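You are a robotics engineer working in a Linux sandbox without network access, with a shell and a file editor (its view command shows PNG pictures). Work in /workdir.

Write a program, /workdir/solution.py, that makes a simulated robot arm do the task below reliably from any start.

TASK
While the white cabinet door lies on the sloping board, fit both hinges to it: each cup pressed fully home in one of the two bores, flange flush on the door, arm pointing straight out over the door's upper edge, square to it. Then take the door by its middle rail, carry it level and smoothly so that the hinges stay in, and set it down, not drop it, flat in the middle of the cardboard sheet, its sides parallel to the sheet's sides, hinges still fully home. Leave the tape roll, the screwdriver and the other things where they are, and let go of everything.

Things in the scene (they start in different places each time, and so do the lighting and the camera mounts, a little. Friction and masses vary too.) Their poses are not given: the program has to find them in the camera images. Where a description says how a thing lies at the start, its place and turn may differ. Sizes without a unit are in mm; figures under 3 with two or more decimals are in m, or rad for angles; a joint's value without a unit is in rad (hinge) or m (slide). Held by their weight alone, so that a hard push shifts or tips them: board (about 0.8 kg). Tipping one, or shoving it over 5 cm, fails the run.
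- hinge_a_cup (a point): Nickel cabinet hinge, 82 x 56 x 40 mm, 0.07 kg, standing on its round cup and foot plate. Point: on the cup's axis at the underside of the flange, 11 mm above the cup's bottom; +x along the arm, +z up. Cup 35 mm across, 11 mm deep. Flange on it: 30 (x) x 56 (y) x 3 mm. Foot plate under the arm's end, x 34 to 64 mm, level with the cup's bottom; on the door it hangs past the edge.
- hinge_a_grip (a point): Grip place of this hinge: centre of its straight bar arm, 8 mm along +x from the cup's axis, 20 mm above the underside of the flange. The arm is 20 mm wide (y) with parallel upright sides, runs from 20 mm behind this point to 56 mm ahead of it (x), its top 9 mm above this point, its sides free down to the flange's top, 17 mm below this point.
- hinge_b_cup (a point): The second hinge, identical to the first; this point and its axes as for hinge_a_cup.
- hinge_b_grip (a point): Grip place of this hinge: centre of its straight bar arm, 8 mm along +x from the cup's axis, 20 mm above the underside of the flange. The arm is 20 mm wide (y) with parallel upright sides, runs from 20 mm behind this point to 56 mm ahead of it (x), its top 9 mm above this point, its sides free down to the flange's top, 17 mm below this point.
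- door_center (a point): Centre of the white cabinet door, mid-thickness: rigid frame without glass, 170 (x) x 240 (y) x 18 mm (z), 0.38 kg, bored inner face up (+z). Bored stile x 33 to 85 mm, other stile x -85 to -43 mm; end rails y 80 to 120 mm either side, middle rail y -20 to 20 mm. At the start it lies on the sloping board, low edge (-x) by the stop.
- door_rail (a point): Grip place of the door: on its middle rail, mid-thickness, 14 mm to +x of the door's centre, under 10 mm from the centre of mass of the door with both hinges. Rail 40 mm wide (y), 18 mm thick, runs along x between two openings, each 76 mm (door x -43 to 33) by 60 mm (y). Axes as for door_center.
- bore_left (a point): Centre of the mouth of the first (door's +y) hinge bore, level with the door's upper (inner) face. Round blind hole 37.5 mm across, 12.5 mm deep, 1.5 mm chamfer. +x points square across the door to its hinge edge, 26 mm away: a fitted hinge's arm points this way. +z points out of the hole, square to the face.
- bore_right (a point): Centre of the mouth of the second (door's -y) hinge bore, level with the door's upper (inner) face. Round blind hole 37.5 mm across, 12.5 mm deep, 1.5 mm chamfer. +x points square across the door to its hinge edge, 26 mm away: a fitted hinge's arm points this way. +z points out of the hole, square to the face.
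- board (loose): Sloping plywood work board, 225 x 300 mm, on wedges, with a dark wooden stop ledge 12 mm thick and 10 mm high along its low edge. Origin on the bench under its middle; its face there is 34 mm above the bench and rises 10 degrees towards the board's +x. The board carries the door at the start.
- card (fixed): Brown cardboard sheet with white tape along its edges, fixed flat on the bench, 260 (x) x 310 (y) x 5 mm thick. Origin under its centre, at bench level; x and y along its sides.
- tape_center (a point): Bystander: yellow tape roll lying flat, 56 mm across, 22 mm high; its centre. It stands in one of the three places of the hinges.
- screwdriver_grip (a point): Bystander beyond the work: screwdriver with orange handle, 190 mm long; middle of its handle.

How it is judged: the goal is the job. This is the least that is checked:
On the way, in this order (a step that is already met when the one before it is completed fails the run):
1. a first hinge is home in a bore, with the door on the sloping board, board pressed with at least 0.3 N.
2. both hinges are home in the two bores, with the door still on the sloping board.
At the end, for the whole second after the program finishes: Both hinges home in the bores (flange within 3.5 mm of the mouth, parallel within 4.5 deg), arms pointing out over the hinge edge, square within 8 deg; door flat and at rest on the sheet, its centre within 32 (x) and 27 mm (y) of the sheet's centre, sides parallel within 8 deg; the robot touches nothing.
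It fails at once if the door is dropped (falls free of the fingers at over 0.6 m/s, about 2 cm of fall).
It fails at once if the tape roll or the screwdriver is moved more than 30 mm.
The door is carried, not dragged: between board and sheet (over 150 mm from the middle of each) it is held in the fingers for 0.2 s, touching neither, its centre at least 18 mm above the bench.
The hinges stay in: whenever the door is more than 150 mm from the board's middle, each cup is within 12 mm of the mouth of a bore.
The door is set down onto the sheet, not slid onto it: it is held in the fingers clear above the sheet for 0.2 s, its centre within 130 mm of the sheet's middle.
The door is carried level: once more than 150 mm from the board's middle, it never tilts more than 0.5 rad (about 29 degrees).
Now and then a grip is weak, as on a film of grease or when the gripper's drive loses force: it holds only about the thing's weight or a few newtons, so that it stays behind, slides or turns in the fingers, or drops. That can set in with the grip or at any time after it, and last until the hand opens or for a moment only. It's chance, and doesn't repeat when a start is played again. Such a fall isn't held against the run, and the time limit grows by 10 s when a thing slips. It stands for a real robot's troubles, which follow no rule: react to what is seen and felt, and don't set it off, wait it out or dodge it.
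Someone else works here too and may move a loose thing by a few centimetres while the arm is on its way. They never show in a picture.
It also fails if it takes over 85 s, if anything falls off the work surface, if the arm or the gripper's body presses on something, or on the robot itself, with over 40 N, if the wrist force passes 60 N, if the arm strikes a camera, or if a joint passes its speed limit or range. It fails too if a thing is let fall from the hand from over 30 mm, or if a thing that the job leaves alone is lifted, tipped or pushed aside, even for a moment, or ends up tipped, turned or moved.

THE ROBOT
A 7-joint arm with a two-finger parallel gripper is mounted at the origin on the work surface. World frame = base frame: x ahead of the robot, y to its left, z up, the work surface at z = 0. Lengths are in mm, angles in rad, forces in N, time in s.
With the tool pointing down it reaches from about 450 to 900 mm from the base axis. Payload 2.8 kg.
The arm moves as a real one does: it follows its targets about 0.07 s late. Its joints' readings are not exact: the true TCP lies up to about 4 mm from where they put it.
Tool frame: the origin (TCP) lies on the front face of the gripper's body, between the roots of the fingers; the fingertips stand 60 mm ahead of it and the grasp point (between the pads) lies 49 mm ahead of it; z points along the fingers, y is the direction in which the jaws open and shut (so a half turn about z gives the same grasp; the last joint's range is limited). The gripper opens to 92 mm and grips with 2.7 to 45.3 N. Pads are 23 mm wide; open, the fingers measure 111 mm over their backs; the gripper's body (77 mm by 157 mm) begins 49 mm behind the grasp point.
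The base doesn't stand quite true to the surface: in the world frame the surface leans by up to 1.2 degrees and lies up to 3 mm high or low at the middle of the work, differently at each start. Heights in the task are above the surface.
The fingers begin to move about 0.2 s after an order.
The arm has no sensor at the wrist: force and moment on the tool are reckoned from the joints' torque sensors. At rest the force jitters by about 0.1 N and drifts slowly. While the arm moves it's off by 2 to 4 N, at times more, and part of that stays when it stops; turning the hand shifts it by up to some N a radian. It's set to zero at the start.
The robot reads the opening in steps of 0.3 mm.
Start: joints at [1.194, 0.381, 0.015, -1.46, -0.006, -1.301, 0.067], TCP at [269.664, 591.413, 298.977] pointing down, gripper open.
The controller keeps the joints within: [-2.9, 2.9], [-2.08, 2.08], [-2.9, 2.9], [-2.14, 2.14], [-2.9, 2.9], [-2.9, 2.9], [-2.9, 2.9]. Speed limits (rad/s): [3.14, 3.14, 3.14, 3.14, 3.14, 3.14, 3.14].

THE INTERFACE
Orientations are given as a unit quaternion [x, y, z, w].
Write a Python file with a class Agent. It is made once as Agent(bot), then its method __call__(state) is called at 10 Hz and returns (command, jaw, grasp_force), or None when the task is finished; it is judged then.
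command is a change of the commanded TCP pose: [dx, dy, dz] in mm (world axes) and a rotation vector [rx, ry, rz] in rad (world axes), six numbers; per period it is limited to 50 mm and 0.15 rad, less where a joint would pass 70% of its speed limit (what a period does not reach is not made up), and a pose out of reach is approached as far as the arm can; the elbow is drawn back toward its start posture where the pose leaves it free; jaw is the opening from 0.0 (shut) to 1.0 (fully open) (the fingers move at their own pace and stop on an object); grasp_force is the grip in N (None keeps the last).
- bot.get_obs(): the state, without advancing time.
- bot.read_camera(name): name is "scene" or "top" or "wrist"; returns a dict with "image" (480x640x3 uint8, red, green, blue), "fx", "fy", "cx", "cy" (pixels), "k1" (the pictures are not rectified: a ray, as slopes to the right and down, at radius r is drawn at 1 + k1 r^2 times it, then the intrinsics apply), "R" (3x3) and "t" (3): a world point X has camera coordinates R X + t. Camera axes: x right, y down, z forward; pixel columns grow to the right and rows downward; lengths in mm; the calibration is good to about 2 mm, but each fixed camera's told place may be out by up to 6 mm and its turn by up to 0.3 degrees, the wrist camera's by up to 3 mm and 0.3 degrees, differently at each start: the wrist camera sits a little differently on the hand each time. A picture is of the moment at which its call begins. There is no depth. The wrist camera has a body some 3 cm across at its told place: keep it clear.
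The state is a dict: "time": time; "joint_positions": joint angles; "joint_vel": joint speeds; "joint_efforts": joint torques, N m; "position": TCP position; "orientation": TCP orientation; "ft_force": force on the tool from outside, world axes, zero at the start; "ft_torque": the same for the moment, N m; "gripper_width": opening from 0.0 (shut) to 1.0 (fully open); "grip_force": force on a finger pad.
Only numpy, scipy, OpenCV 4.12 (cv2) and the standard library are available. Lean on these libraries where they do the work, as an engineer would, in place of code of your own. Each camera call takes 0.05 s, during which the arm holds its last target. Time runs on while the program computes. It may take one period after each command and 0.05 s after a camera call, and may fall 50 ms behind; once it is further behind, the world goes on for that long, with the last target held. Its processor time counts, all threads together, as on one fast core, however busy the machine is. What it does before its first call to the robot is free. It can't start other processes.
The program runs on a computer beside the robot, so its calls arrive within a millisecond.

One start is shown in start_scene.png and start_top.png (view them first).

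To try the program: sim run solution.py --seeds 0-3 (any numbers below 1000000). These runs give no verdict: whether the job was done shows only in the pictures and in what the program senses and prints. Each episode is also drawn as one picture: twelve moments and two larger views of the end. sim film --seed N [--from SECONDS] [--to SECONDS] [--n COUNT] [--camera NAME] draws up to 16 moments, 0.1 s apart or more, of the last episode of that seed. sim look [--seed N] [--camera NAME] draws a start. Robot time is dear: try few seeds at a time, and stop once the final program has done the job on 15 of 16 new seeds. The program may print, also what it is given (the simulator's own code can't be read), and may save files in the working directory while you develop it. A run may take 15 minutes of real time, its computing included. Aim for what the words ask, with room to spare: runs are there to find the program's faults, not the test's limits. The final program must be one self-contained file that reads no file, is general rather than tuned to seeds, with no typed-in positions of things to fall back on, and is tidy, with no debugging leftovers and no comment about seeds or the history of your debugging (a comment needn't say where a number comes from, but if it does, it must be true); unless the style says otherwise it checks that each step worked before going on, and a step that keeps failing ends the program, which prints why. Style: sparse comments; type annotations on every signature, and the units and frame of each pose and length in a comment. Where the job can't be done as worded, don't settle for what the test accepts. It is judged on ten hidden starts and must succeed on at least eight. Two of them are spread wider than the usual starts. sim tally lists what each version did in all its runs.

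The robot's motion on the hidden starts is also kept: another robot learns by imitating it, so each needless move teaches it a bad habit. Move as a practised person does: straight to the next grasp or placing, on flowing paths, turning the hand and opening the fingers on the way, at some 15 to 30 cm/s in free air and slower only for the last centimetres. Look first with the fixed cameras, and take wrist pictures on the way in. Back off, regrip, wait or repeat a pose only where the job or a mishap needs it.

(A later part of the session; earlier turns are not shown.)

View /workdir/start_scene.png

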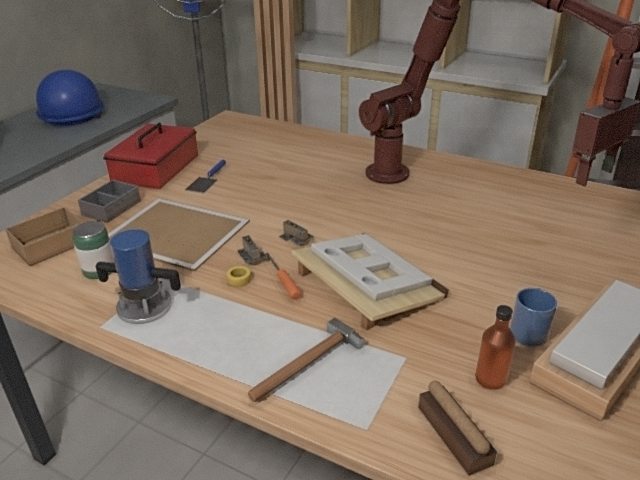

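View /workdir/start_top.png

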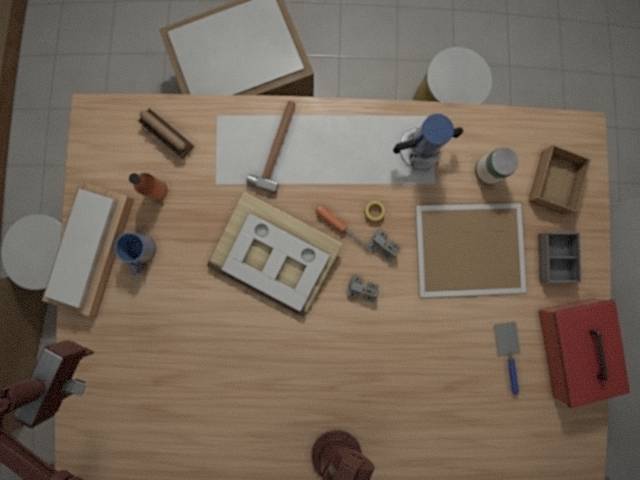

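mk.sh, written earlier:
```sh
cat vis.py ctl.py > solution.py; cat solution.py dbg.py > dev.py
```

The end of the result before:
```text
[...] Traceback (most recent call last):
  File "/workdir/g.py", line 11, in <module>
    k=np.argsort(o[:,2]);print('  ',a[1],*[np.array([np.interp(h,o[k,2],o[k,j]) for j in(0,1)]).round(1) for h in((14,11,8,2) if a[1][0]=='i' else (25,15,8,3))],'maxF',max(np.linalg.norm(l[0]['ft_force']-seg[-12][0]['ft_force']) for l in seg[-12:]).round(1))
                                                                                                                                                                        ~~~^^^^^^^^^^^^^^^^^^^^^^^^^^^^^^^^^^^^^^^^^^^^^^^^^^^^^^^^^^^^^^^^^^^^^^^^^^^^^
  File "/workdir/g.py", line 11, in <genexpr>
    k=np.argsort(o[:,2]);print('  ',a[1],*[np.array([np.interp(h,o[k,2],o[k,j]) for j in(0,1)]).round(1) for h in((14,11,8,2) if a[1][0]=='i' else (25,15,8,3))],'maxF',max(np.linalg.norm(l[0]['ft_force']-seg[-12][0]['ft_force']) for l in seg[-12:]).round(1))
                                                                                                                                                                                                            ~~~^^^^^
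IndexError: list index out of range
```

```bash
cd /workdir && cat > k.py <<'EOF'
from dv import *
import solution as S, sys
d=load(sys.argv[1]);L=d['log'];a,b=map(float,sys.argv[2:4]);acc=np.zeros(3)
for p,l in zip(L,L[1:]):
    if a<=l[0]['time']<=b:
        T0,T1=(S.to_pose(x[2])@S.TOOL_IN_HAND for x in(p,l));add=l[1][0][:3]-(T1-T0)[:3,3];acc+=add
        print(f"{l[0]['time']:.2f} cmd",l[1][0][:3].round(1),'add',acc.round(1),'err',(T0[:3,3]-l[0]['position']).round(1),'qd',np.round(l[0]['joint_vel'],2),f'{l[3]:.2f}')
EOF
python3 k.py 515_5903 1.8 4.4; echo; python3 k.py 515_5903 12.1 14.5
```

```text
1.80 cmd [  9.7 -27.8  -6. ] add [0. 0. 0.] err [  4.5 -17.9  -5.3] qd [-0.31 -0.1  -0.25 -0.26  0.01  0.17 -0.41] 0.00
1.90 cmd [  9.7 -27.8  -6. ] add [0. 0. 0.] err [  4.5 -17.9  -5.3] qd [-0.33 -0.07 -0.26 -0.22  0.02  0.17 -0.44] 0.00
2.00 cmd [  9.7 -27.8  -6. ] add [0. 0. 0.] err [  4.5 -17.9  -5.3] qd [-0.34 -0.03 -0.27 -0.18  0.03  0.17 -0.47] 0.00
2.10 cmd [  9.7 -27.8  -6. ] add [0. 0. 0.] err [  4.4 -17.9  -5.4] qd [-0.36 -0.   -0.27 -0.14  0.05  0.17 -0.5 ] 0.14
2.25 cmd [  9.7 -27.8  -6. ] add [0. 0. 0.] err [  5.8 -19.   -5.9] qd [-0.28  0.04 -0.12 -0.08  0.19  0.26 -0.42] 0.00
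2.35 cmd [  9.6 -28.5  -7.7] add [ 0.  -1.1  0. ] err [  5.2 -20.3  -6.4] qd [-0.42  0.11 -0.27 -0.06  0.09  0.14 -0.58] 0.14
2.57 cmd [  9.1 -27.7 -11.6] add [ 0.  -2.5  0. ] err [  4.8 -21.5  -6.3] qd [-0.37  0.16 -0.23 -0.03  0.05  0.32 -0.49] 0.14
2.79 cmd [  6.6 -31.1 -17.1] add [ 0.  -6.1 -0.4] err [  4.7 -20.   -8. ] qd [-0.4   0.24 -0.2  -0.03  0.1   0.36 -0.53] 0.14
3.02 cmd [  3.5 -19.8 -21.6] add [ 0.  -9.3 -1.4] err [  2.2 -18.9 -10.7] qd [-0.48  0.31 -0.19 -0.07  0.16  0.46 -0.65] 0.14
3.26 cmd [  1.8  -8.6 -24.4] add [  0.1 -10.1  -3.3] err [ -0.2  -7.9 -12.4] qd [-0.38  0.35 -0.06 -0.11  0.18  0.55 -0.48] 0.17
3.49 cmd [  0.7  -1.6 -19.9] add [  0.1 -10.1  -5.7] err [ -1.9   0.9 -12.2] qd [-0.26  0.38  0.03 -0.12  0.2   0.62 -0.3 ] 0.17
3.73 cmd [ -0.2   1.4 -11.4] add [ 0.1 -9.  -5.7] err [-2.1  6.9 -7.1] qd [-0.16  0.3   0.09 -0.1   0.2   0.51 -0.21] 0.02
3.88 cmd [-0.1  2.8 -6.5] add [ 0.1 -6.4 -4.2] err [-0.8 10.6 -1.6] qd [-0.06  0.18  0.08 -0.05  0.13  0.27 -0.09] 0.00
3.98 cmd [-0.1  2.1 -4.9] add [ 0.1 -4.3 -3.7] err [-1.8  8.8 -0.3] qd [-0.01  0.12  0.06 -0.04  0.08  0.14 -0.03] 0.00
4.08 cmd [-0.   0.  -3.8] add [ 0.1 -4.3 -3.7] err [-1.4  6.3  0.4] qd [-0.    0.09  0.04 -0.02  0.05  0.11 -0.02] 0.00
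4.18 cmd [-0.   0.  -1.7] add [ 0.1 -4.3 -3.7] err [-1.2  4.6  1.1] qd [-0.    0.07  0.03 -0.02  0.05  0.08 -0.04] 0.00
4.28 cmd [0. 0. 0.] add [ 0.1 -4.3 -3.7] err [-0.9  4.1  2.4] qd [-0.01  0.03  0.01 -0.01  0.02  0.04 -0.02] 0.00
4.38 cmd [0. 0. 0.] add [ 0.1 -4.3 -3.7] err [-0.6  4.4  3.4] qd [-0.    0.   -0.   -0.   -0.   -0.04  0.  ] 0.00

12.18 cmd [ 15.5 -26.1   0.1] add [0. 0. 0.] err [ 10.4 -16.8   0. ] qd [-0.74 -0.    0.17  0.1   0.15 -0.19 -1.39] 0.00
12.28 cmd [ 15.5 -26.1   0.1] add [0. 0. 0.] err [  9.7 -15.9  -1.4] qd [-0.7   0.05  0.16  0.14  0.14 -0.22 -1.37] 0.00
12.38 cmd [ 15.5 -26.1   0.1] add [0. 0. 0.] err [  9.8 -16.2  -1.8] qd [-0.69  0.09  0.15  0.19  0.11 -0.24 -1.34] 0.00
12.48 cmd [ 15.5 -26.1   0. ] add [0. 0. 0.] err [  9.9 -16.3  -1.9] qd [-0.67  0.13  0.15  0.23  0.08 -0.26 -1.31] 0.20
12.78 cmd [ 14.5 -33.6  -1.1] add [ 0.7 -4.2  0. ] err [ 11.2 -23.1  -1.2] qd [-0.52  0.14  0.12  0.24 -0.   -0.23 -1.08] 0.16
13.00 cmd [ 14.2 -29.2  -5.3] add [ 0.7 -6.1  0. ] err [  9.9 -25.6  -1.3] qd [-0.58  0.14  0.14  0.21 -0.01 -0.21 -1.29] 0.19
13.22 cmd [ 12.1 -22.1 -10.9] add [ 0.7 -6.1  0. ] err [  9.  -21.1  -3.9] qd [-0.49  0.21  0.15  0.24 -0.02 -0.15 -1.14] 0.15
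13.37 cmd [  7.6 -13.5 -15. ] add [ 0.7 -6.1  0. ] err [ 6.3 -9.2 -7.9] qd [-0.43  0.27  0.24  0.2   0.05 -0.03 -1.04] 0.00
13.47 cmd [  4.7  -6.7 -18.9] add [ 0.7 -6.1  0. ] err [  3.5 -10.  -10.3] qd [-0.33  0.3   0.09  0.12 -0.05  0.06 -0.64] 0.20
13.68 cmd [  0.6   0.3 -15.1] add [ 0.7 -6.1  0. ] err [  0.8  -2.2 -12.9] qd [-0.05  0.27  0.08  0.05  0.03  0.29 -0.33] 0.01
13.82 cmd [  0.1   0.4 -10.4] add [ 0.7 -6.1  0. ] err [ -1.8   4.1 -10.2] qd [-0.07  0.18 -0.02 -0.02 -0.03  0.32 -0.01] 0.00
13.93 cmd [-0.4  0.3 -6.6] add [ 0.7 -5.9  0. ] err [-3.5  5.  -8. ] qd [-0.    0.15  0.02 -0.06  0.    0.16 -0.  ] 0.02
14.07 cmd [-0.2  1.2 -4.7] add [ 0.6 -4.8 -0. ] err [-2.   5.5 -4.5] qd [ 0.    0.06  0.   -0.04 -0.01  0.12  0.04] 0.00
14.18 cmd [-0.   0.  -3.2] add [ 0.6 -4.8 -0. ] err [-2.3  5.7 -3.4] qd [-0.    0.06 -0.   -0.03 -0.01  0.12  0.04] 0.00
14.28 cmd [-0.   0.  -0.6] add [ 0.6 -4.8 -0. ] err [-2.2  5.7 -2.3] qd [-0.    0.04  0.   -0.02 -0.01  0.05  0.02] 0.00
14.38 cmd [0. 0. 0.] add [ 0.6 -4.8 -0. ] err [-1.8  5.5 -0.5] qd [-0.    0.01  0.01 -0.   -0.01  0.02  0.01] 0.00
14.47 cmd [0. 0. 0.] add [ 0.6 -4.8 -0. ] err [-1.2  5.2 -0.2] qd [ 0.   -0.    0.01 -0.   -0.01 -0.08  0.  ] 0.00
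```

```bash
cd /workdir && cat > k2.py <<'EOF'
from dv import *
import solution as S, sys, glob
logs=[pickle.load(open(f,'rb'))['log'] for f in glob.glob('d/r_*.pkl')+glob.glob('old/r_*.pkl')]
for lag in (0.055,0.065,0.075,0.085,0.095):
    R=[];M=[]
    for L in logs:
        L=[l for l in L if l[1] is not None]
        T=np.array([l[0]['time'] for l in L]);P=np.array([l[0]['position'] for l in L])
        C=P[0]+np.r_[[np.zeros(3)],np.cumsum([l[1][0][:3] for l in L],0)][:-1]
        tt=np.c_[T[1:]-.0999,T[1:]].ravel();cc=np.stack([C[:-1],C[1:]],1).reshape(-1,3)
        E=np.column_stack([np.interp(T-lag,tt,c) for c in cc.T])
        R.append(E-P);M.append([np.linalg.norm(np.ptp(cc[(tt>t-.45)&(tt<=t+1e-3)],axis=0)) if t>T[0] else 0 for t in T])
    ends=[r[-1].round(1) for r in R]
    R=np.linalg.norm(np.vstack(R),axis=1);M=np.concatenate(M)
    print(lag,[ (lo,np.percentile(R[(M>=lo)&(M<hi)],[50,90,99,100]).round(1)) for lo,hi in((0,3),(3,15),(15,40),(40,80),(80,300))])
print(ends)
EOF
python3 k2.py
```

```text
0.055 [(0, array([3.4, 4.4, 5.8, 6.9])), (3, array([3.1, 4. , 5.7, 7.9])), (15, array([ 3.5,  5.2,  7.4, 12. ])), (40, array([ 4.9,  7.4,  9.8, 11.2])), (80, array([ 4.2,  6.5,  9.3, 10.4]))]
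0.065 [(0, array([3.4, 4.4, 5.8, 6.9])), (3, array([3.1, 3.9, 5.5, 8.1])), (15, array([3.1, 4.8, 6.8, 9.5])), (40, array([4.2, 6.4, 8.2, 9.5])), (80, array([4. , 5.6, 7.4, 8.4]))]
0.075 [(0, array([3.3, 4.4, 5.8, 6.9])), (3, array([3.1, 3.9, 5.6, 8.3])), (15, array([3.1, 4.6, 6.5, 8.4])), (40, array([ 4.1,  5.9,  7.6, 10.7])), (80, array([ 4.9,  6.8,  8.1, 10.6]))]
0.085 [(0, array([3.3, 4.4, 5.8, 6.9])), (3, array([3.1, 3.9, 5.6, 8.6])), (15, array([3.3, 4.9, 6.3, 8.9])), (40, array([ 4.6,  6.5,  8.6, 12.5])), (80, array([ 6.7,  9. , 10.6, 13.5]))]
0.095 [(0, array([3.3, 4.4, 5.8, 6.9])), (3, array([3.1, 3.9, 5.9, 8.8])), (15, array([3.6, 5.7, 7.6, 9.3])), (40, array([ 5.2,  8. , 10.6, 14.5])), (80, array([ 8.9, 11.6, 13.4, 16.4]))]
[array([-0.1,  0.5, -4.4]), array([-1.5,  2.1, -5.5]), array([-3.3,  0.7, -4. ]), array([-3.2,  1.9, -6. ]), array([ 0. ,  1.3, -6.1]), array([-0.8,  0.6, -4.3]), array([-2.6,  1.1, -5.7]), array([ 0.2,  0.6, -4. ]), array([-2.3,  2.3, -5.7]), array([-2.6,  1. , -1.9]), array([-2.3,  2.1, -6.2]), array([-2.4,  1.8, -5.7]), array([-2. ,  2. , -5.2]), array([-3.4,  1.5, -4.7]), array([ 0. ,  0.8, -4.8]), array([-2.9,  1.5,  0.4]), array([-2.5,  1. , -6.3]), array([-0.4,  1.4, -6.4]), array([-2.7,  1.9, -2.9])]
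```

```bash
cd /workdir && cat > ed5.py <<'EOF'
exec(open('ed.py').read().split("edit('vis.py'")[0])
edit('ctl.py', [
("ARM_LAG = 0.095  # s, from a target to the pose that the joints report", "ARM_LAG = 0.07  # s"),
('''    def __init__(self, bot: Any) -> None:
        state = bot.get_obs()
        self.clock: Callable[[], float] = lambda: bot.get_obs()["time"]
''', '''    def __init__(self, state: dict[str, Any]) -> None:
'''),
('''        self.sense(state)
        self.target = to_vector(self.hand)  # world frame, mm and rad
        self.trail = [(self.time - PERIOD, self.target), (self.time, self.target)]
''', '''        self.target = to_vector(tool_pose(state) @ inv(TOOL_IN_HAND))  # world frame, mm and rad
        self.stride = np.zeros(6)  # the target's last change, world frame, mm and rad
        self.trail: list[tuple[float, Array]] = []  # times and targets
        self.sense(state)
'''),
('''np.array(state["ft_force"])]
''', '''np.array(state["ft_force"])]
        self.trail = [*self.trail[-12:], (self.time - 0.99 * PERIOD, self.target - self.stride),
                      (self.time, self.target)]
'''),
("        self.trail = [*self.trail[-12:], (self.time - 1e-3, self.target)]\n", ""),
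('''        self.target = target
        self.trail.append((self.time + PERIOD - 2e-3, target))
''', '''        self.stride, self.target = target - self.target, target
'''),
("        self.trail = [(self.time - PERIOD, self.target), (self.time, self.target)]\n", "        self.trail = [(self.time, self.target)]\n"),
("        last = self.target - self.trail[-2][1]\n", "        last = self.stride\n"),
("np.linalg.norm((self.target - self.trail[-2][1])[:2])", "np.linalg.norm(self.stride[:2])"),
("                self.time = self.clock()\n", ""),
("Arm(self.bot)", "Arm(self.bot.get_obs())"),
])
EOF
python3 ed5.py; sh mk.sh; cat > pr.py <<'EOF'
from dv import *
import solution as S
d=load('515_5903')
for i,T in [(i,d['pics'][i]['ev'][-1][2]) for i in (3,4,5,6,7,8,9,23,24,26)]:
    c=d['pics'][i];v=S.View(c,S.View(c).camera@d['mount']);v.hidden=np.unpackbits(c['ev'][-1][5]).reshape(480,640);v.log_rgb
    t=time.process_time();H=S.search_hinges(v,T@S.pose((25,0,0)),(80,80),5);t1=time.process_time()
    F=[S.refine(v,S.HINGE,S.Estimate(f,S.spread((3,3,3),(1,1,3))),(6,4,2,2)) for s,f in H];t2=time.process_time()
    print(i,round(t1-t,3),round(t2-t1,3),[(round(s,2),round(f.support,2)) for (s,_),f in zip(H,F)],F[0].pose[:3,3])
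EOF
python3 pr.py
```

```text
3 0.129 0.016 [(0.96, 0.47), (0.85, 0.21), (0.83, 0.24), (0.67, 0.28), (0.65, 0.19)] [451.31  29.76   3.34]
4 0.11 0.017 [(1.7, 0.52), (0.94, 0.31), (0.91, 0.19), (0.88, 0.25), (0.72, 0.24)] [449.2   32.25   5.44]
5 0.115 0.016 [(1.83, 0.44), (1.04, 0.17), (0.99, 0.21), (0.91, 0.21), (0.83, 0.17)] [449.56  31.51   4.53]
6 0.114 0.016 [(1.65, 0.56), (1.03, 0.27), (0.99, 0.24), (0.92, 0.21), (0.78, 0.14)] [450.46  30.94   5.61]
7 0.114 0.017 [(2.0, 0.53), (1.03, 0.2), (0.96, 0.22), (0.87, 0.18), (0.73, 0.18)] [450.5   30.95   5.52]
8 0.113 0.017 [(2.0, 0.53), (1.19, 0.21), (0.91, 0.19), (0.9, 0.19), (0.9, 0.19)] [450.28  31.68   4.52]
9 0.112 0.017 [(2.22, 0.69), (1.2, 0.29), (1.0, 0.19), (0.97, 0.15), (0.91, 0.14)] [449.56  33.44   5.27]
23 0.111 0.016 [(1.76, 0.45), (0.92, 0.19), (0.91, 0.22), (0.91, 0.26), (0.79, 0.21)] [644.8   64.82   8.17]
24 0.108 0.016 [(1.98, 0.56), (0.96, 0.26), (0.94, 0.23), (0.94, 0.27), (0.84, 0.26)] [644.2   65.34   8.21]
26 0.111 0.017 [(1.73, 0.43), (0.95, 0.16), (0.76, 0.27), (0.73, 0.13), (0.72, 0.29)] [645.45  64.68   8.45]
```

```bash
cd /workdir && cat > ed6.py <<'EOF'
exec(open('ed.py').read().split("edit('vis.py'")[0])
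edit('vis.py', [
('''def search_hinges(view: View, plane: Array, span: tuple[float, float], count: int) -> list[tuple[float, Array]]:
''', '''def search_hinges(view: View, plane: Array, span: tuple[float, float], count: int,
                  yaws: Array = ANY_YAW) -> list[tuple[float, Array]]:
'''),
("span, np.radians(np.arange(0, 360, 10)), 2.5, count)", "span, yaws, 2.5, count)"),
("HINGE_HULLS = ", "ANY_YAW, NEAR_YAW = np.radians(np.arange(0, 360, 10)), np.radians(np.arange(-20, 21, 10))\nHINGE_HULLS = "),
])
edit('ctl.py', [
("GOOD_FIT, FAIR_FIT = 0.72, 0.55", "GOOD_FIT, FAIR_FIT, BLURRED_FIT = 0.72, 0.55, 0.42"),
("leans: Sequence[Array] = (np.eye(4),)) -> Estimate:", "yaws: Array = ANY_YAW, leans: Sequence[Array] = (np.eye(4),)) -> Estimate:"),
("(span, span), 5):", "(span, span), 5, yaws):"),
("def see_hinge(self, view: View, index: int) -> bool:", "def see_hinge(self, view: View, index: int, blurred: bool = False) -> bool:"),
("""            middle = known.pose @ pose((25, 0, 0))  # mm, world frame
            fit = best(fit, self.find_hinge(view, index, middle, 80, spread((3, 3, 3), (1, 1, 3))))
        if fit.support < FAIR_FIT:
""", """            middle, loose = known.pose @ pose((25, 0, 0)), spread((3, 3, 3), (1, 1, 3))  # mm, world frame
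            fit = best(fit, self.find_hinge(view, index, middle, 80, loose, NEAR_YAW))
            if fit.support < GOOD_FIT and not blurred:
                fit = best(fit, self.find_hinge(view, index, middle, 80, loose))
        if fit.support < (BLURRED_FIT if blurred else FAIR_FIT):
"""),
("190, loose, leans))", "190, loose, leans=leans))"),
("return scene.see_hinge(view, index)\n", "return scene.see_hinge(view, index, blurred=np.linalg.norm(arm.stride[:2]) > 50 * PERIOD)\n"),
])
EOF
python3 ed6.py; sh mk.sh; awk 'length>120{print FILENAME": "FNR": "length}' solution.py; cat > pr.py <<'EOF'
from dv import *
import solution as S
for tag in ('515_5903','631_5855','649_5704','720_5574'):
  d=load(tag);o=[]
  for i,c in enumerate(d['pics']):
    ev=[e for e in c['ev'] if e[0]=='hinge' and e[1]]
    if len(ev)!=1: continue
    T=ev[0][2];v=S.View(c,S.View(c).camera@d['mount']);v.hidden=np.unpackbits(ev[0][5]).reshape(480,640)
    t=time.process_time();H=S.search_hinges(v,T@S.pose((25,0,0),(0,0,np.pi)),(80,80),5,S.NEAR_YAW)
    F=[S.refine(v,S.HINGE,S.Estimate(f,S.spread((3,3,3),(1,1,3))),(6,4,2,2)) for s,f in H]
    o.append((round(ev[0][3],2),round(max(f.support for f in F if f.count>=90),2)))
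  print(o,time.process_time()-t)
EOF
python3 pr.py; sed -i 's/lambda s, r, v, i: _ev/lambda s, r, v, i: _ev/; s/def f(s, \*a):/def f(s, *a, **k):/; s/r = o(s, \*a); post/r = o(s, *a, **k); post/' dbg.py; sh mk.sh
```

View /workdir/pics/film_31_9.png

```text
[(0.56, 0.29), (0.58, 0.46), (0.69, 0.29), (0.87, 0.3), (0.93, 0.3), (0.95, 0.31), (0.91, 0.45), (0.55, 0.24), (0.56, 0.24), (0.61, 0.28), (0.87, 0.29), (0.9, 0.24)] 0.05998590800000003
[(0.9, 0.37), (0.92, 0.39), (0.96, 0.38), (0.96, 0.34), (0.97, 0.36), (0.96, 0.32), (0.94, 0.32), (0.97, 0.37), (0.98, 0.37), (0.98, 0.31), (0.97, 0.36)] 0.04704880999999972
[(0.95, 0.4), (0.9, 0.42), (0.88, 0.4), (0.9, 0.27), (0.91, 0.33), (0.92, 0.34), (0.89, 0.4), (0.87, 0.29)] 0.06302673199999997
[(0.97, 0.4), (0.93, 0.36), (0.97, 0.33), (0.95, 0.34), (0.81, 0.34), (0.87, 0.27), (0.95, 0.39), (0.97, 0.37), (0.89, 0.36), (0.91, 0.34)] 0.04930840699999983
```

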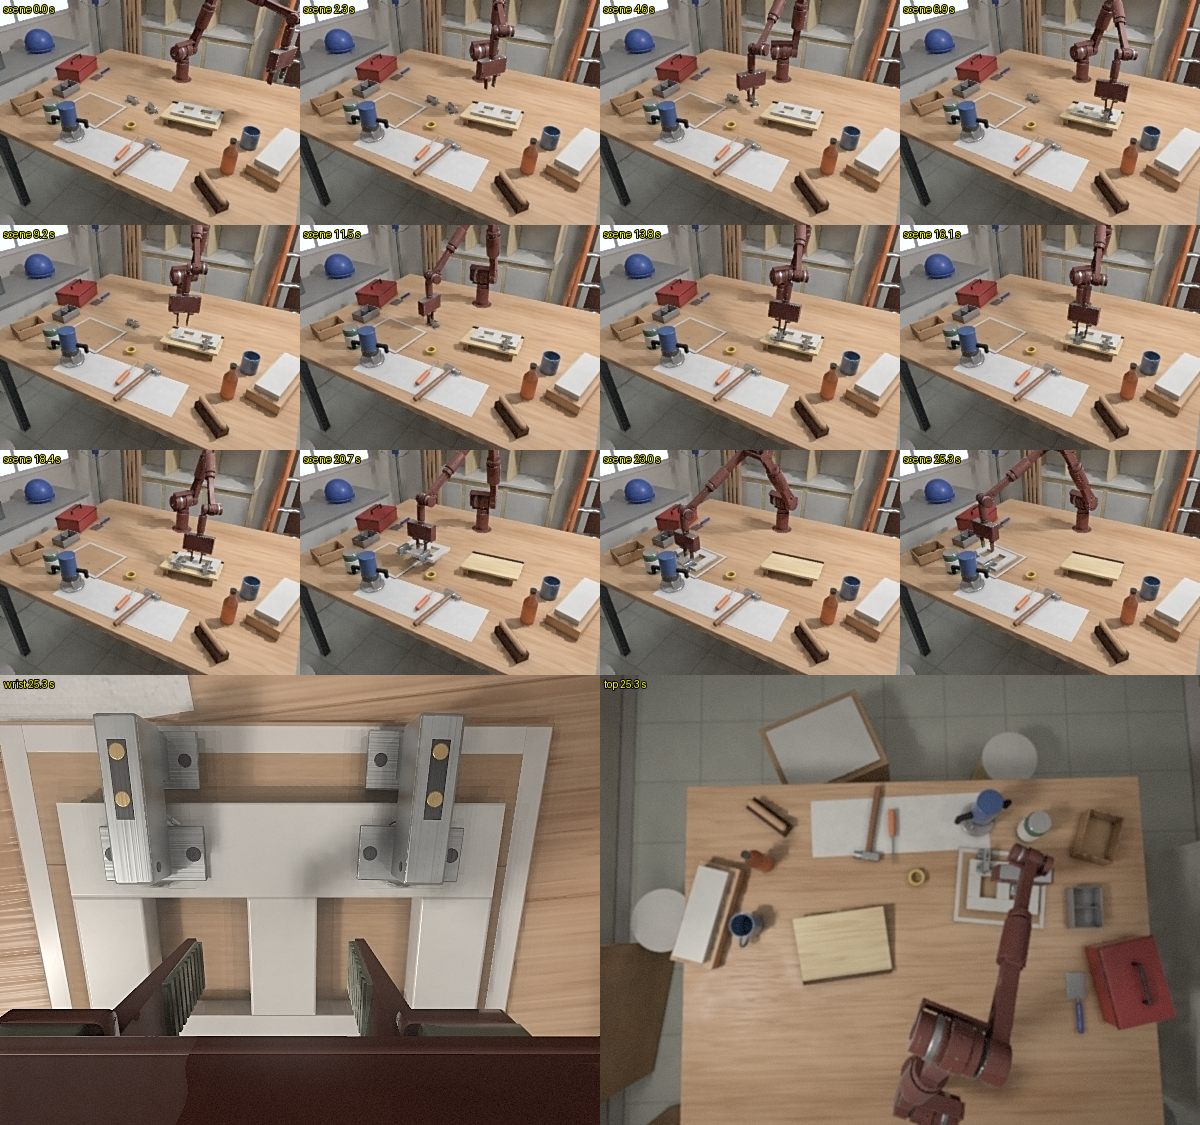

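```bash
cd /workdir && sed -i 's/seg\[-12\]\[0\]/seg[-12:][0][0]/; s/and seg:/and len(seg)>8:/' g.py; sim run dev.py --seeds 8; sim run dev.py --seeds 127; sim tally | tail -2; python3 g.py 312_5802 515_5903; python3 k.py 515_5903 1.8 4.2
```

```text
seed 8: ran (27.46 s, 0.91 s of it while the program computed)
  peaks (forces smoothed over 0.04 s; joint_speed as a share of its limit): {'wrist_N': 7.62, 'joint_speed': 0.55}; upsets: ['hinge_a was moved 16 mm at 11.0 s']
  printed:
    Done: both hinges are home and the door lies on the sheet.
    tag 312_5802 maxcpu 0.508 door [ 0.3  0.4 -2.2][0.4 0.5 0.1] toperr [-2. -4.] [-5.  1.] [ 6. 16.]
    hinges [-1.  -0.   0.3][ 0.5  0.1 -0.5] [-1.1 -0.4 -0.3][ 0.1  0.  -0.1] seats [0.1 0.5 0.3] [-0.2 -0.7 -0.8]
seed 8 drawn, picture: /workdir/pics/film_48_8.png
1 run
seed 127: ran (25.27 s, 0.87 s of it while the program computed)
  peaks (forces smoothed over 0.04 s; joint_speed as a share of its limit): {'wrist_N': 17.95, 'joint_speed': 0.71}
  printed:
    At 6.7 s the cup is not home.
    Done: both hinges are home and the door lies on the sheet.
    tag 515_5903 maxcpu 0.536 door [0.  0.5 3.3][ 0.3 -0.3  0.2] toperr [-1. -9.] [ -0. -12.] [-2. -9.]
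    hinges [-0.9 -0.8 -0.1][ 0.4  0.2 -0.1] [-1.1 -0.   0. ][-0.2  0.2 -0.1] seats [ 0.4 -0.7  1.3] [-0.3  0.2  0.2]
seed 127 drawn, picture: /workdir/pics/film_49_127.png
1 run
version 12, dev.py: 2 runs, on seeds 8,127; peak wrist force 18 N, highest fall 1 mm, largest shift of a thing to be left alone 0 mm
The program as it stands hasn't run.
312_5802 ['4.0', '4.5', '4.0', '5.0', '2.4', '5.5']
   pick_hinge [0.1 3.3] [-0.1  3.7] [-0.2  3.4] [-0.2  3.4] maxF 4.0
   insert_hinge [0.6 0.4] [0.7 0.2] [0.6 0. ] [0.6 0.1] maxF 6.8
   pick_hinge [-3.7 -9.1] [-3.3 -8.9] [-2.5 -9.3] [-2.  -9.7] maxF 5.1
   insert_hinge [ 0.4 -0.4] [ 0.4 -0.6] [ 0.4 -0.8] [ 0.4 -0.8] maxF 7.6
   pick_door [ 50.3 -71.2] [0.5 0.2] [0.5 0. ] [ 0.4 -0. ] maxF 3.7
515_5903 ['3.4', '5.1', '3.2', '3.3', '2.4', '5.7']
   pick_hinge [-0.5 -2.8] [ 0.9 -2.2] [ 0.6 -1.4] [ 0.6 -1.3] maxF 2.3
   insert_hinge [ 1.3 -1.1] [ 1.3 -1. ] [ 1.1 -0.9] [ 1.  -0.8] maxF 11.0
   pick_hinge [  0.5 -12.1] [ 1.2 -9.8] [ 0.5 -9.9] [ 0.1 -9.7] maxF 3.9
   insert_hinge [-0.2 -1.6] [-0.1 -1.6] [ 0. -1.] [0.3 0.2] maxF 8.2
   pick_door [ 49.8 -70.1] [ 0.8 -0. ] [ 0.3 -0.1] [ 0.1 -0. ] maxF 3.4
1.80 cmd [  9.7 -27.8  -6. ] add [0. 0. 0.] err [  4.6 -17.9  -5.3] qd [-0.29 -0.13 -0.24 -0.31  0.01  0.18 -0.38] 0.00
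1.90 cmd [  9.7 -27.8  -6. ] add [0. 0. 0.] err [  4.6 -17.9  -5.3] qd [-0.31 -0.1  -0.25 -0.26  0.01  0.17 -0.41] 0.00
2.00 cmd [  9.7 -27.8  -6. ] add [0. 0. 0.] err [  4.5 -17.9  -5.3] qd [-0.33 -0.06 -0.26 -0.22  0.02  0.17 -0.43] 0.00
2.10 cmd [  9.7 -27.8  -6. ] add [0. 0. 0.] err [  4.4 -17.9  -5.3] qd [-0.34 -0.03 -0.27 -0.18  0.03  0.16 -0.47] 0.00
2.20 cmd [  9.3 -31.6  -6. ] add [0. 0. 0.] err [  4.4 -17.9  -5.4] qd [-0.36 -0.   -0.27 -0.14  0.05  0.17 -0.5 ] 0.06
2.35 cmd [  9.3 -31.   -6. ] add [0. 0. 0.] err [  5.4 -21.7  -5.6] qd [-0.32 -0.01 -0.15 -0.12  0.09  0.31 -0.57] 0.00
2.45 cmd [  7.3 -27.2  -7.4] add [0. 0. 0.] err [  4.9 -22.1  -6.4] qd [-0.47  0.06 -0.29 -0.1   0.08  0.16 -0.93] 0.06
2.60 cmd [  8.1 -26.2 -11.5] add [0. 0. 0.] err [  4.  -18.1  -7. ] qd [-0.29  0.1  -0.11 -0.05  0.27  0.26 -0.67] 0.00
2.70 cmd [  8.2 -24.8 -17.3] add [0. 0. 0.] err [  3.3 -19.1 -10. ] qd [-0.42  0.25 -0.25 -0.04  0.15  0.24 -0.3 ] 0.06
2.85 cmd [  5.4 -16.3 -21.3] add [0. 0. 0.] err [  4.2 -16.4 -12.7] qd [-0.36  0.37  0.02 -0.03  0.21  0.39 -0.57] 0.00
2.95 cmd [  2.6  -6.8 -22.6] add [0. 0. 0.] err [  1.2 -12.4 -15.6] qd [-0.52  0.45 -0.06 -0.06  0.3   0.4  -0.54] 0.06
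3.10 cmd [  0.5  -1.1 -17.3] add [0. 0. 0.] err [  0.2  -5.  -15.5] qd [-0.16  0.38  0.04 -0.09  0.25  0.51 -0.29] 0.00
3.20 cmd [ -0.4   1.5 -11.3] add [0. 0. 0.] err [ -1.5  -0.8 -12.9] qd [-0.22  0.33  0.05 -0.1   0.21  0.36 -0.22] 0.02
3.35 cmd [-0.2  0.6 -7.9] add [0. 0. 0.] err [-1.   1.6 -8.2] qd [-0.05  0.18  0.07 -0.05  0.11  0.25 -0.09] 0.00
3.45 cmd [-0.1  0.2 -5.5] add [0. 0. 0.] err [-2.   0.7 -6.2] qd [-0.04  0.16  0.06 -0.04  0.09  0.16 -0.08] 0.00
3.55 cmd [-0.   0.1 -3.8] add [0. 0. 0.] err [-1.3  0.3 -4.1] qd [-0.03  0.11  0.04 -0.03  0.07  0.11 -0.06] 0.00
3.65 cmd [-0.   0.  -1.7] add [0. 0. 0.] err [-1.1  0.3 -2.8] qd [-0.03  0.07  0.03 -0.02  0.05  0.09 -0.04] 0.00
3.75 cmd [0. 0. 0.] add [0. 0. 0.] err [-0.9  0.3 -1.4] qd [-0.02  0.04  0.01 -0.01  0.02  0.04 -0.02] 0.00
3.85 cmd [0. 0. 0.] add [0. 0. 0.] err [-0.8  0.4 -0.3] qd [-0.    0.01 -0.    0.01  0.03 -0.05 -0.06] 0.00
3.95 cmd [-0.  -0.   4.5] add [-0.7  0.3 -0.3] err [-0.7  0.3 -0.3] qd [-0.  0.  0.  0. -0. -0.  0.] 0.00
4.05 cmd [-0.  -0.  11.5] add [-0.7  0.3 -0.3] err [ 0.4 -0.2  4.2] qd [ 0.02 -0.04  0.   -0.   -0.03 -0.09  0.04] 0.00
4.15 cmd [ 0.6 -0.  18.5] add [-0.   0.3 -0.3] err [2.7 0.1 9.8] qd [ 0.08 -0.19 -0.09  0.05 -0.12 -0.31  0.1 ] 0.00
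```

```bash
cd /workdir && sed -n 1,48p d/r_515_5903.txt | cut -c1-110; python3 show.py 515_5903 log 5.2 9.2; for t in 515_5903 312_5802; do python3 show.py $t log 0 40 | awk '$NF>0.1'; done; tail -32 d/r_312_5802.txt | cut -c1-110; python3 show.py 312_5802 log 2.8 4.7
```

```text
  0.55 pick_hinge
  1.15  pic 2 door True [424.33 341.56  34.72] [  1.96 -10.41  10.06] 0.57 449
  1.15  pic 2 hinge False [454.13  39.85   4.7 ] [ 0.21 -0.57 47.14] 0.0 0
  2.20  pic 3 hinge True [454.05  28.31   4.59] [ 0.4  -1.11 52.41] 0.53 130
  2.45  pic 4 hinge True [449.3   32.31   5.07] [-0.06 -1.01 46.99] 0.53 209
  2.70  pic 5 hinge True [449.65  30.02   4.73] [ 0.19 -0.31 47.  ] 0.61 206
  2.95  pic 6 hinge True [449.66  31.45   4.94] [ 0.2  -0.22 47.05] 0.59 244
  3.20  pic 7 hinge True [448.69  33.79   5.93] [ 0.2  -0.04 47.25] 0.88 232
  3.95 insert_hinge
  4.25  pic 8 heldH True [ -8.8    0.21 -17.76] [ 0.44  0.2  -0.14] 0.9 187
  4.25  pic 8 door False [424.33 341.56  34.72] [  1.96 -10.41  10.06] 0.57 449
  4.80  pic 9 heldH True [ -8.77   0.19 -17.43] [ 0.5   0.31 -0.11] 0.9 187
  4.80  pic 9 door True [422.28 346.43  38.2 ] [  2.5  -10.88  10.22] 0.6 141
  5.35  pic 10 heldH True [ -8.78   0.16 -17.29] [ 0.53  0.37 -0.11] 0.85 187
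  5.35  pic 10 door True [423.36 347.12  39.41] [  2.6  -11.66   9.64] 0.58 275
  5.60  pic 11 heldH True [ -8.81   0.14 -17.28] [ 0.53  0.38 -0.11] 0.91 187
  5.60  pic 11 door True [423.24 347.8   39.61] [  2.21 -11.69   9.78] 0.64 321
  5.85  pic 12 heldH True [ -8.81   0.12 -17.26] [ 0.53  0.41 -0.09] 0.88 186
  5.85  pic 12 door True [423.53 347.57  38.67] [  2.37 -11.62   9.89] 0.75 263
  6.10  pic 13 heldH True [ -8.85   0.08 -17.3 ] [ 0.54  0.42 -0.11] 0.87 185
  6.10  pic 13 door True [423.58 346.26  36.28] [  2.44 -11.51   9.85] 0.81 223
  6.65  pic 14 heldH True [ -8.82   0.05 -17.29] [ 0.51  0.39 -0.12] 0.88 185
  6.65  pic 14 door True [423.38 345.42  35.57] [  2.37 -11.41   9.78] 0.92 184
  7.20  pic 15 heldH True [ -8.84   0.05 -17.28] [ 0.51  0.42 -0.1 ] 0.89 185
  7.20  pic 15 door True [422.91 345.38  36.17] [  2.05 -11.1   10.12] 0.93 247
  7.35  pic 16 heldH True [ -8.83   0.04 -17.28] [ 0.51  0.4  -0.08] 0.89 185
  7.35  pic 16 door True [422.97 345.44  35.61] [  2.02 -11.03  10.12] 0.94 254
  7.60  pic 17 heldH True [ -8.85   0.03 -17.31] [ 0.51  0.41 -0.08] 0.88 185
  7.60  pic 17 door True [423.09 345.31  34.97] [  2.01 -10.94  10.09] 0.96 211
  7.85  pic 18 heldH True [ -8.84   0.02 -17.36] [ 0.52  0.37 -0.08] 0.88 185
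  7.85  pic 18 door True [423.1  345.35  35.51] [  2.01 -10.81   9.97] 0.9 192
  8.70  pic 19 heldH True [ -8.84   0.01 -17.34] [ 0.51  0.42 -0.07] 0.91 185
  8.70  pic 19 door True [423.07 345.35  35.9 ] [  2.   -10.72   9.91] 0.93 168
  9.05 pick_hinge
 10.35  pic 20 hinge False [647.44  72.67   6.74] [ 0.21 -0.57 62.87] 0.0 0
 10.60  pic 21 hinge True [645.6   63.19   7.95] [ 0.35  0.11 63.95] 0.43 229
 10.85  pic 22 hinge True [645.65  63.03   8.71] [ 0.26  0.52 65.29] 0.66 229
 11.10  pic 23 hinge True [644.26  65.78   8.64] [ 0.18  0.24 65.11] 0.8 240
 11.35  pic 24 hinge True [643.5   67.01   8.58] [ 0.07  0.16 64.64] 0.74 217
 12.30 insert_hinge
 12.60  pic 25 heldH True [ -9.84   0.28 -18.72] [ 0.38  0.12 -0.16] 0.91 186
 12.60  pic 25 door False [423.07 345.35  35.9 ] [  2.   -10.72   9.91] 0.93 168
 13.15  pic 26 heldH True [ -9.82   0.23 -18.53] [ 0.39  0.13 -0.14] 0.91 186
 13.15  pic 26 door False [423.07 345.35  35.9 ] [  2.   -10.72   9.91] 0.93 168
 13.40  pic 27 heldH True [ -9.84   0.19 -18.39] [ 0.42  0.14 -0.15] 0.92 186
 13.40  pic 27 door False [423.07 345.35  35.9 ] [  2.   -10.72   9.91] 0.93 168
 13.65  pic 28 heldH True [ -9.83   0.15 -18.33] [ 0.41  0.14 -0.13] 0.9 186
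 13.65  pic 28 door True [421.99 345.82  36.26] [  1.96 -10.66   9.9 ] 0.57 147
5.25 [458.55 232.76 117.19] [ 0.9  51.98 -0.04] 0.41 F [ 1.78 -2.51 -1.39] w20.1 g22.0 q [-0.4  -1.95 -0.01] 0.001
5.35 [459.66 262.08 117.55] [ 0.88 53.17  0.79] 0.35 F [ 2.4  -1.84 -0.58] w20.1 g22.0 q [-0.4  -1.93  0.11] 0.055
5.50 [460.5  293.08 118.12] [ 0.97 52.65  0.52] 0.29 F [ 3.8  -3.28 -2.33] w20.1 g22.0 q [-0.4  -1.9   0.22] 0.000
5.60 [462.02 322.32 119.1 ] [ 0.33 53.76 -1.77] 0.24 F [ 1.59  0.05 -2.23] w20.1 g22.0 q [-0.39 -1.87  0.33] 0.076
5.75 [462.92 353.88 118.86] [ 0.48 46.18 -4.33] 0.21 F [ 3.21 -2.96 -1.94] w20.1 g22.0 q [-0.39 -1.83  0.44] 0.001
5.85 [463.48 381.55 117.1 ] [ 1.18 34.83 -7.43] 0.18 F [ 2.68 -0.98 -0.26] w20.1 g22.0 q [-0.38 -1.8   0.53] 0.013
6.00 [463.54 404.78 113.32] [  2.59  20.38 -10.5 ] 0.17 F [ 2.78 -0.44 -0.16] w20.1 g22.0 q [-0.37 -1.77  0.6 ] 0.000
6.10 [466.19 416.22 107.94] [  1.1    9.07 -12.11] 0.17 F [ 3.  -0.4  0. ] w20.1 g22.0 q [-0.36 -1.76  0.63] 0.014
6.25 [465.3  426.5  100.51] [ 2.67 -1.43 -8.71] 0.17 F [ 1.7   0.08 -0.42] w20.1 g22.0 q [-0.35 -1.75  0.65] 0.001
6.35 [468.11 427.33  96.02] [ 0.52 -2.27 -7.9 ] 0.17 F [ 2.32 -0.66 -0.36] w20.1 g22.0 q [-0.34 -1.75  0.65] 0.000
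6.45 [470.34 425.6   91.76] [-1.08 -0.49 -7.09] 0.17 F [ 1.65  0.02 -0.51] w20.1 g22.0 q [-0.33 -1.75  0.65] 0.000
6.55 [471.56 424.32  87.62] [-1.79  0.86 -5.75] 0.17 F [ 2.36  0.48 -0.29] w20.1 g22.0 q [-0.32 -1.76  0.66] 0.001
6.65 [471.78 424.64  85.79] [-3.    0.37  0.76] 0.17 F [-2.58 -3.91 13.03] w20.1 g22.0 q [-0.32 -1.76  0.66] 0.021
6.80 [471.71 424.8   85.78] [-5.54 -0.22 12.99] 0.17 F [-0.67 -4.62  7.76] w20.1 g22.0 q [-0.31 -1.76  0.66] 0.000
6.90 [469.82 423.39  89.29] [-6.86  0.66 24.58] 0.17 F [ 2.1  -0.26 -1.8 ] w20.1 g22.0 q [-0.3  -1.76  0.67] 0.000
7.00 [466.42 421.68 101.22] [-6.07  1.94 24.87] 0.17 F [ 3.79 -0.46 -1.88] w20.1 g22.0 q [-0.3  -1.76  0.68] 0.000
7.10 [463.42 421.24 115.88] [-4.06  2.21 14.87] 0.17 F [ 2.5   0.71 -1.72] w20.1 g22.0 q [-0.3  -1.76  0.68] 0.000
7.20 [461.6  422.36 126.85] [-1.42  1.21 -0.54] 0.17 F [ 2.58 -0.82 -2.02] w20.1 g22.0 q [-0.3  -1.76  0.69] 0.021
7.35 [460.05 423.8  129.46] [  2.22   0.1  -14.67] 0.18 F [ 2.4  -2.13 -2.19] w20.1 g22.0 q [-0.29 -1.75  0.69] 0.019
7.50 [462.2  425.99 124.47] [  2.48  -1.73 -22.62] 0.18 F [ 2.08 -0.12  0.5 ] w20.1 g22.0 q [-0.28 -1.75  0.69] 0.000
7.60 [463.93 426.86 112.19] [  2.28  -2.46 -17.83] 0.18 F [ 2.3  -0.03 -0.57] w20.1 g22.0 q [-0.27 -1.76  0.69] 0.012
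7.75 [467.29 424.15  99.37] [-0.31  0.32 -8.64] 0.18 F [ 2.27  0.07 -0.28] w20.1 g22.0 q [-0.26 -1.76  0.69] 0.000
7.85 [468.76 422.98  93.21] [-0.9   1.54 -5.68] 0.18 F [ 2.31  0.03 -0.66] w20.1 g22.0 q [-0.26 -1.76  0.69] 0.020
8.00 [469.19 423.64  89.52] [-0.55  0.96 -5.33] 0.17 F [ 1.8   0.46 -0.15] w20.1 g22.0 q [-0.25 -1.77  0.69] 0.000
8.10 [469.81 423.78  86.39] [-0.51  0.9  -5.22] 0.17 F [2.26 0.5  0.89] w20.1 g22.0 q [-0.24 -1.77  0.69] 0.000
8.20 [470.22 423.99  83.04] [-0.46  0.75 -4.09] 0.17 F [ 2.38  0.61 -0.04] w20.1 g22.0 q [-0.24 -1.77  0.69] 0.000
8.30 [470.7  424.05  80.26] [-0.62  0.73 -2.84] 0.17 F [ 1.73 -1.    0.17] w20.1 g22.0 q [-0.23 -1.77  0.69] 0.000
8.40 [471.09 424.16  78.29] [-0.79  0.65 -1.95] 0.17 F [ 2.87 -0.42 -0.73] w20.1 g22.0 q [-0.23 -1.77  0.69] 0.000
8.50 [471.33 424.21  76.93] [-0.91  0.61 -1.12] 0.17 F [ 2.16 -0.52 -0.54] w20.1 g22.0 q [-0.22 -1.77  0.7 ] 0.000
8.60 [471.51 424.2   76.04] [-0.97  0.64 -0.82] 0.17 F [ 2.3  -0.65 -0.7 ] w20.1 g22.0 q [-0.22 -1.77  0.7 ] 0.000
8.70 [471.76 424.38  75.78] [-1.22  0.46 -0.56] 0.17 F [ 0.84 -1.25  3.51] w20.1 g22.0 q [-0.22 -1.77  0.7 ] 0.019
8.85 [471.92 424.77  75.72] [-1.39  0.07 -0.5 ] 0.17 F [-0.93 -2.45  7.56] w20.1 g22.0 q [-0.21 -1.77  0.7 ] 0.000
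8.95 [471.98 424.86  75.69] [-1.44 -0.02 -0.47] 0.17 F [-1.59 -2.66  9.23] w20.1 g22.0 q [-0.21 -1.77  0.7 ] 0.000
9.05 [471.78 424.37  74.28] [-2.13  0.35  5.39] 0.17 F [ 2.65 -0.11  0.29] w33.5 g0.0 q [-0.2  -1.78  0.71] 0.001
9.15 [471.11 423.69  74.88] [-3.7   0.72 16.03] 0.17 F [ 2.6  -0.85 -0.11] w37.6 g0.0 q [-0.2  -1.78  0.71] 0.001
0.00 [268.8  591.86 249.74] [ 1.48 -4.18 -0.8 ] 1.14 F [0. 0. 0.] w92.0 g0.0 q [ 0.02 -1.46  0.07] 0.822
16.35 [466.04 308.91 123.67] [-27.6   26.    -7.99] 0.18 F [ 3.71 -0.55 -0.29] w60.6 g0.0 q [-0.16 -1.93  0.57] 0.536
17.06 [432.58 345.65  96.26] [  1.93   2.08 -28.35] 0.18 F [ 1.08  0.79 -0.23] w64.1 g0.0 q [-0.14 -1.97  0.68] 0.256
0.00 [266.89 593.61 247.93] [ 2.17 -3.94 -0.81] 1.12 F [0. 0. 0.] w92.0 g0.0 q [ 0.02 -1.46  0.07] 0.577
18.73 [475.96 237.02 127.3 ] [-21.67  31.01  -8.93] -0.05 F [-0.52  5.21 -1.43] w60.6 g0.0 q [-0.31 -1.96  0.67] 0.508
 15.03  pic 23 heldH True [ -9.9    0.05 -19.44] [ 0.14 -0.31 -0.02] 0.86 192
 15.03  pic 23 door True [441.64 282.36  40.23] [ -1.03 -10.    -2.95] 0.84 78
 15.58  pic 24 heldH True [ -9.9   -0.03 -19.38] [ 0.14 -0.28  0.01] 0.93 185
 15.58  pic 24 door True [440.79 282.12  40.14] [-1.02 -9.95 -3.  ] 0.75 141
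 15.83  pic 25 heldH True [ -9.93  -0.08 -19.4 ] [ 0.13 -0.25  0.01] 0.89 185
 15.83  pic 25 door True [440.7  281.92  40.53] [-1.   -9.92 -3.07] 0.81 105
 16.08  pic 26 heldH True [ -9.96  -0.11 -19.37] [ 0.13 -0.21  0.  ] 0.87 185
 16.08  pic 26 door True [440.43 282.22  40.52] [-0.98 -9.88 -2.96] 0.83 140
 16.33  pic 27 heldH True [ -9.96  -0.13 -19.35] [ 0.14 -0.21 -0.02] 0.88 185
 16.33  pic 27 door True [440.53 281.84  40.57] [-0.98 -9.85 -2.94] 0.83 129
 17.68  pic 28 heldH True [ -9.98  -0.12 -19.37] [ 0.15 -0.14 -0.01] 0.87 185
 17.68  pic 28 door True [440.85 281.98  40.85] [-0.96 -9.82 -2.92] 0.9 102
 18.03 pick_door
 18.23  pic 29 door True [440.77 281.87  41.04] [-0.96 -9.79 -2.95] 0.74 104
 18.48  pic 30 door True [440.28 282.    41.05] [-0.94 -9.74 -2.89] 0.91 155
 18.73  pic 31 door True [439.53 281.9   39.74] [-0.97 -9.75 -2.83] 0.79 248
 18.73  pic 31 hinge True [499.19 349.72  58.29] [-0.82 -9.59 -2.9 ] 0.65 197
 18.73  pic 31 hinge True [492.2  209.06  58.3 ] [-0.84 -9.69 -2.53] 0.65 251
 19.31  pic 32 door True [439.75 281.41  39.  ] [-1.03 -9.91 -2.86] 0.94 237
 19.31  pic 32 hinge True [499.69 349.28  57.82] [-0.79 -9.77 -2.92] 0.9 197
 19.31  pic 32 hinge True [492.76 208.4   58.47] [-0.9  -9.92 -2.94] 0.92 244
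 19.56  pic 33 door True [440.28 281.43  38.72] [ -1.06 -10.04  -2.9 ] 0.99 266
 19.56  pic 33 hinge True [499.9  349.36  57.54] [-0.66 -9.98 -3.01] 0.93 207
 19.56  pic 33 hinge True [493.1  208.48  58.23] [ -0.9  -10.08  -2.95] 0.93 217
 19.81  pic 34 door True [440.34 281.36  38.65] [ -1.16 -10.08  -2.92] 0.97 198
 20.46 place_door
 20.76  pic 35 heldD True [-18.3   -0.15  -4.87] [ 0.02 -0.18 -0.18] 0.86 136
 23.81  pic 36 heldD True [-18.25  -0.05  -5.04] [ 0.   -0.01 -0.15] 0.91 137
 24.06  pic 37 heldD True [-18.28  -0.03  -4.78] [-0.01  0.25 -0.15] 0.85 137
 26.01  pic 38 door True [ 502.02 -279.08   15.32] [-0.18  0.41  3.03] 0.99 292
 26.01  pic 38 hinge True [ 556.33 -206.1    24.03] [0.35 0.55 2.55] 0.79 211
 26.01  pic 38 hinge True [ 563.66 -346.3    23.75] [-0.13  0.44  2.92] 0.86 217
2.83 [484.65 192.43 169.5 ] [ 17.43 -32.49  -9.07] -1.61 F [ 3.28 10.29  0.06] w38.1 g0.0 q [-0.46 -1.8   1.74] 0.000
2.93 [495.46 172.29 165.23] [ 17.54 -32.49  -9.23] -1.74 F [ 3.74 10.67  0.18] w38.1 g0.0 q [-0.48 -1.8   1.81] 0.000
3.03 [506.44 152.23 160.97] [ 17.27 -32.17 -11.23] -1.87 F [ 5.11 11.27  0.22] w38.1 g0.0 q [-0.49 -1.79  1.89] 0.000
3.13 [517.5  132.44 155.95] [ 13.83 -31.23 -17.11] -1.99 F [ 4.57 10.71 -0.66] w38.1 g0.0 q [-0.5  -1.78  1.97] 0.041
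3.28 [527.49 112.2  147.79] [ 12.03 -28.26 -22.26] -2.11 F [5.2  9.61 0.28] w38.1 g0.0 q [-0.51 -1.77  2.04] 0.000
3.38 [535.23  95.31 136.35] [ 11.65 -25.27 -28.17] -2.19 F [6.5  9.46 0.93] w38.1 g0.0 q [-0.51 -1.77  2.09] 0.014
3.53 [543.85  77.09 121.56] [  7.79 -15.98 -34.47] -2.24 F [5.58 9.35 0.19] w38.1 g0.0 q [-0.51 -1.77  2.15] 0.000
3.63 [551.68  65.61 104.35] [  1.83  -7.24 -37.06] -2.26 F [6.77 9.68 1.13] w38.1 g0.0 q [-0.5  -1.77  2.18] 0.012
3.78 [556.13  57.67  83.19] [ -2.44   0.67 -29.8 ] -2.26 F [8.08 9.11 1.85] w38.1 g0.0 q [-0.48 -1.77  2.2 ] 0.001
3.88 [557.62  57.85  65.59] [ -4.04   0.77 -21.51] -2.26 F [6.51 9.01 0.42] w38.1 g0.0 q [-0.46 -1.78  2.2 ] 0.013
4.03 [555.89  56.14  52.27] [ -2.36   2.58 -14.59] -2.26 F [7.   8.43 0.01] w38.1 g0.0 q [-0.44 -1.79  2.2 ] 0.001
4.13 [556.73  56.46  44.23] [ -3.21   2.31 -10.94] -2.26 F [ 7.58  9.45 -0.41] w38.1 g0.0 q [-0.42 -1.8   2.2 ] 0.001
4.23 [556.32  56.73  38.3 ] [-2.81  2.05 -8.07] -2.26 F [6.98 9.09 0.38] w38.1 g0.0 q [-0.4  -1.81  2.21] 0.001
4.33 [556.    56.75  34.35] [-2.49  2.03 -4.12] -2.26 F [7.92 8.38 0.21] w38.1 g0.0 q [-0.39 -1.81  2.21] 0.000
4.43 [555.47  56.72  31.78] [-1.95  2.06 -1.55] -2.26 F [7.88 9.04 0.26] w22.0 g0.0 q [-0.38 -1.81  2.22] 0.000
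4.53 [555.5   56.72  31.61] [ 0.08 -0.03  4.54] -2.26 F [7.49 8.34 3.31] w20.1 g22.0 q [-0.37 -1.82  2.22] 0.000
4.63 [555.42  56.67  32.42] [ 0.36 -0.04 15.2 ] -2.26 F [ 7.46  8.58 -1.2 ] w20.1 g22.0 q [-0.36 -1.82  2.23] 0.001
```

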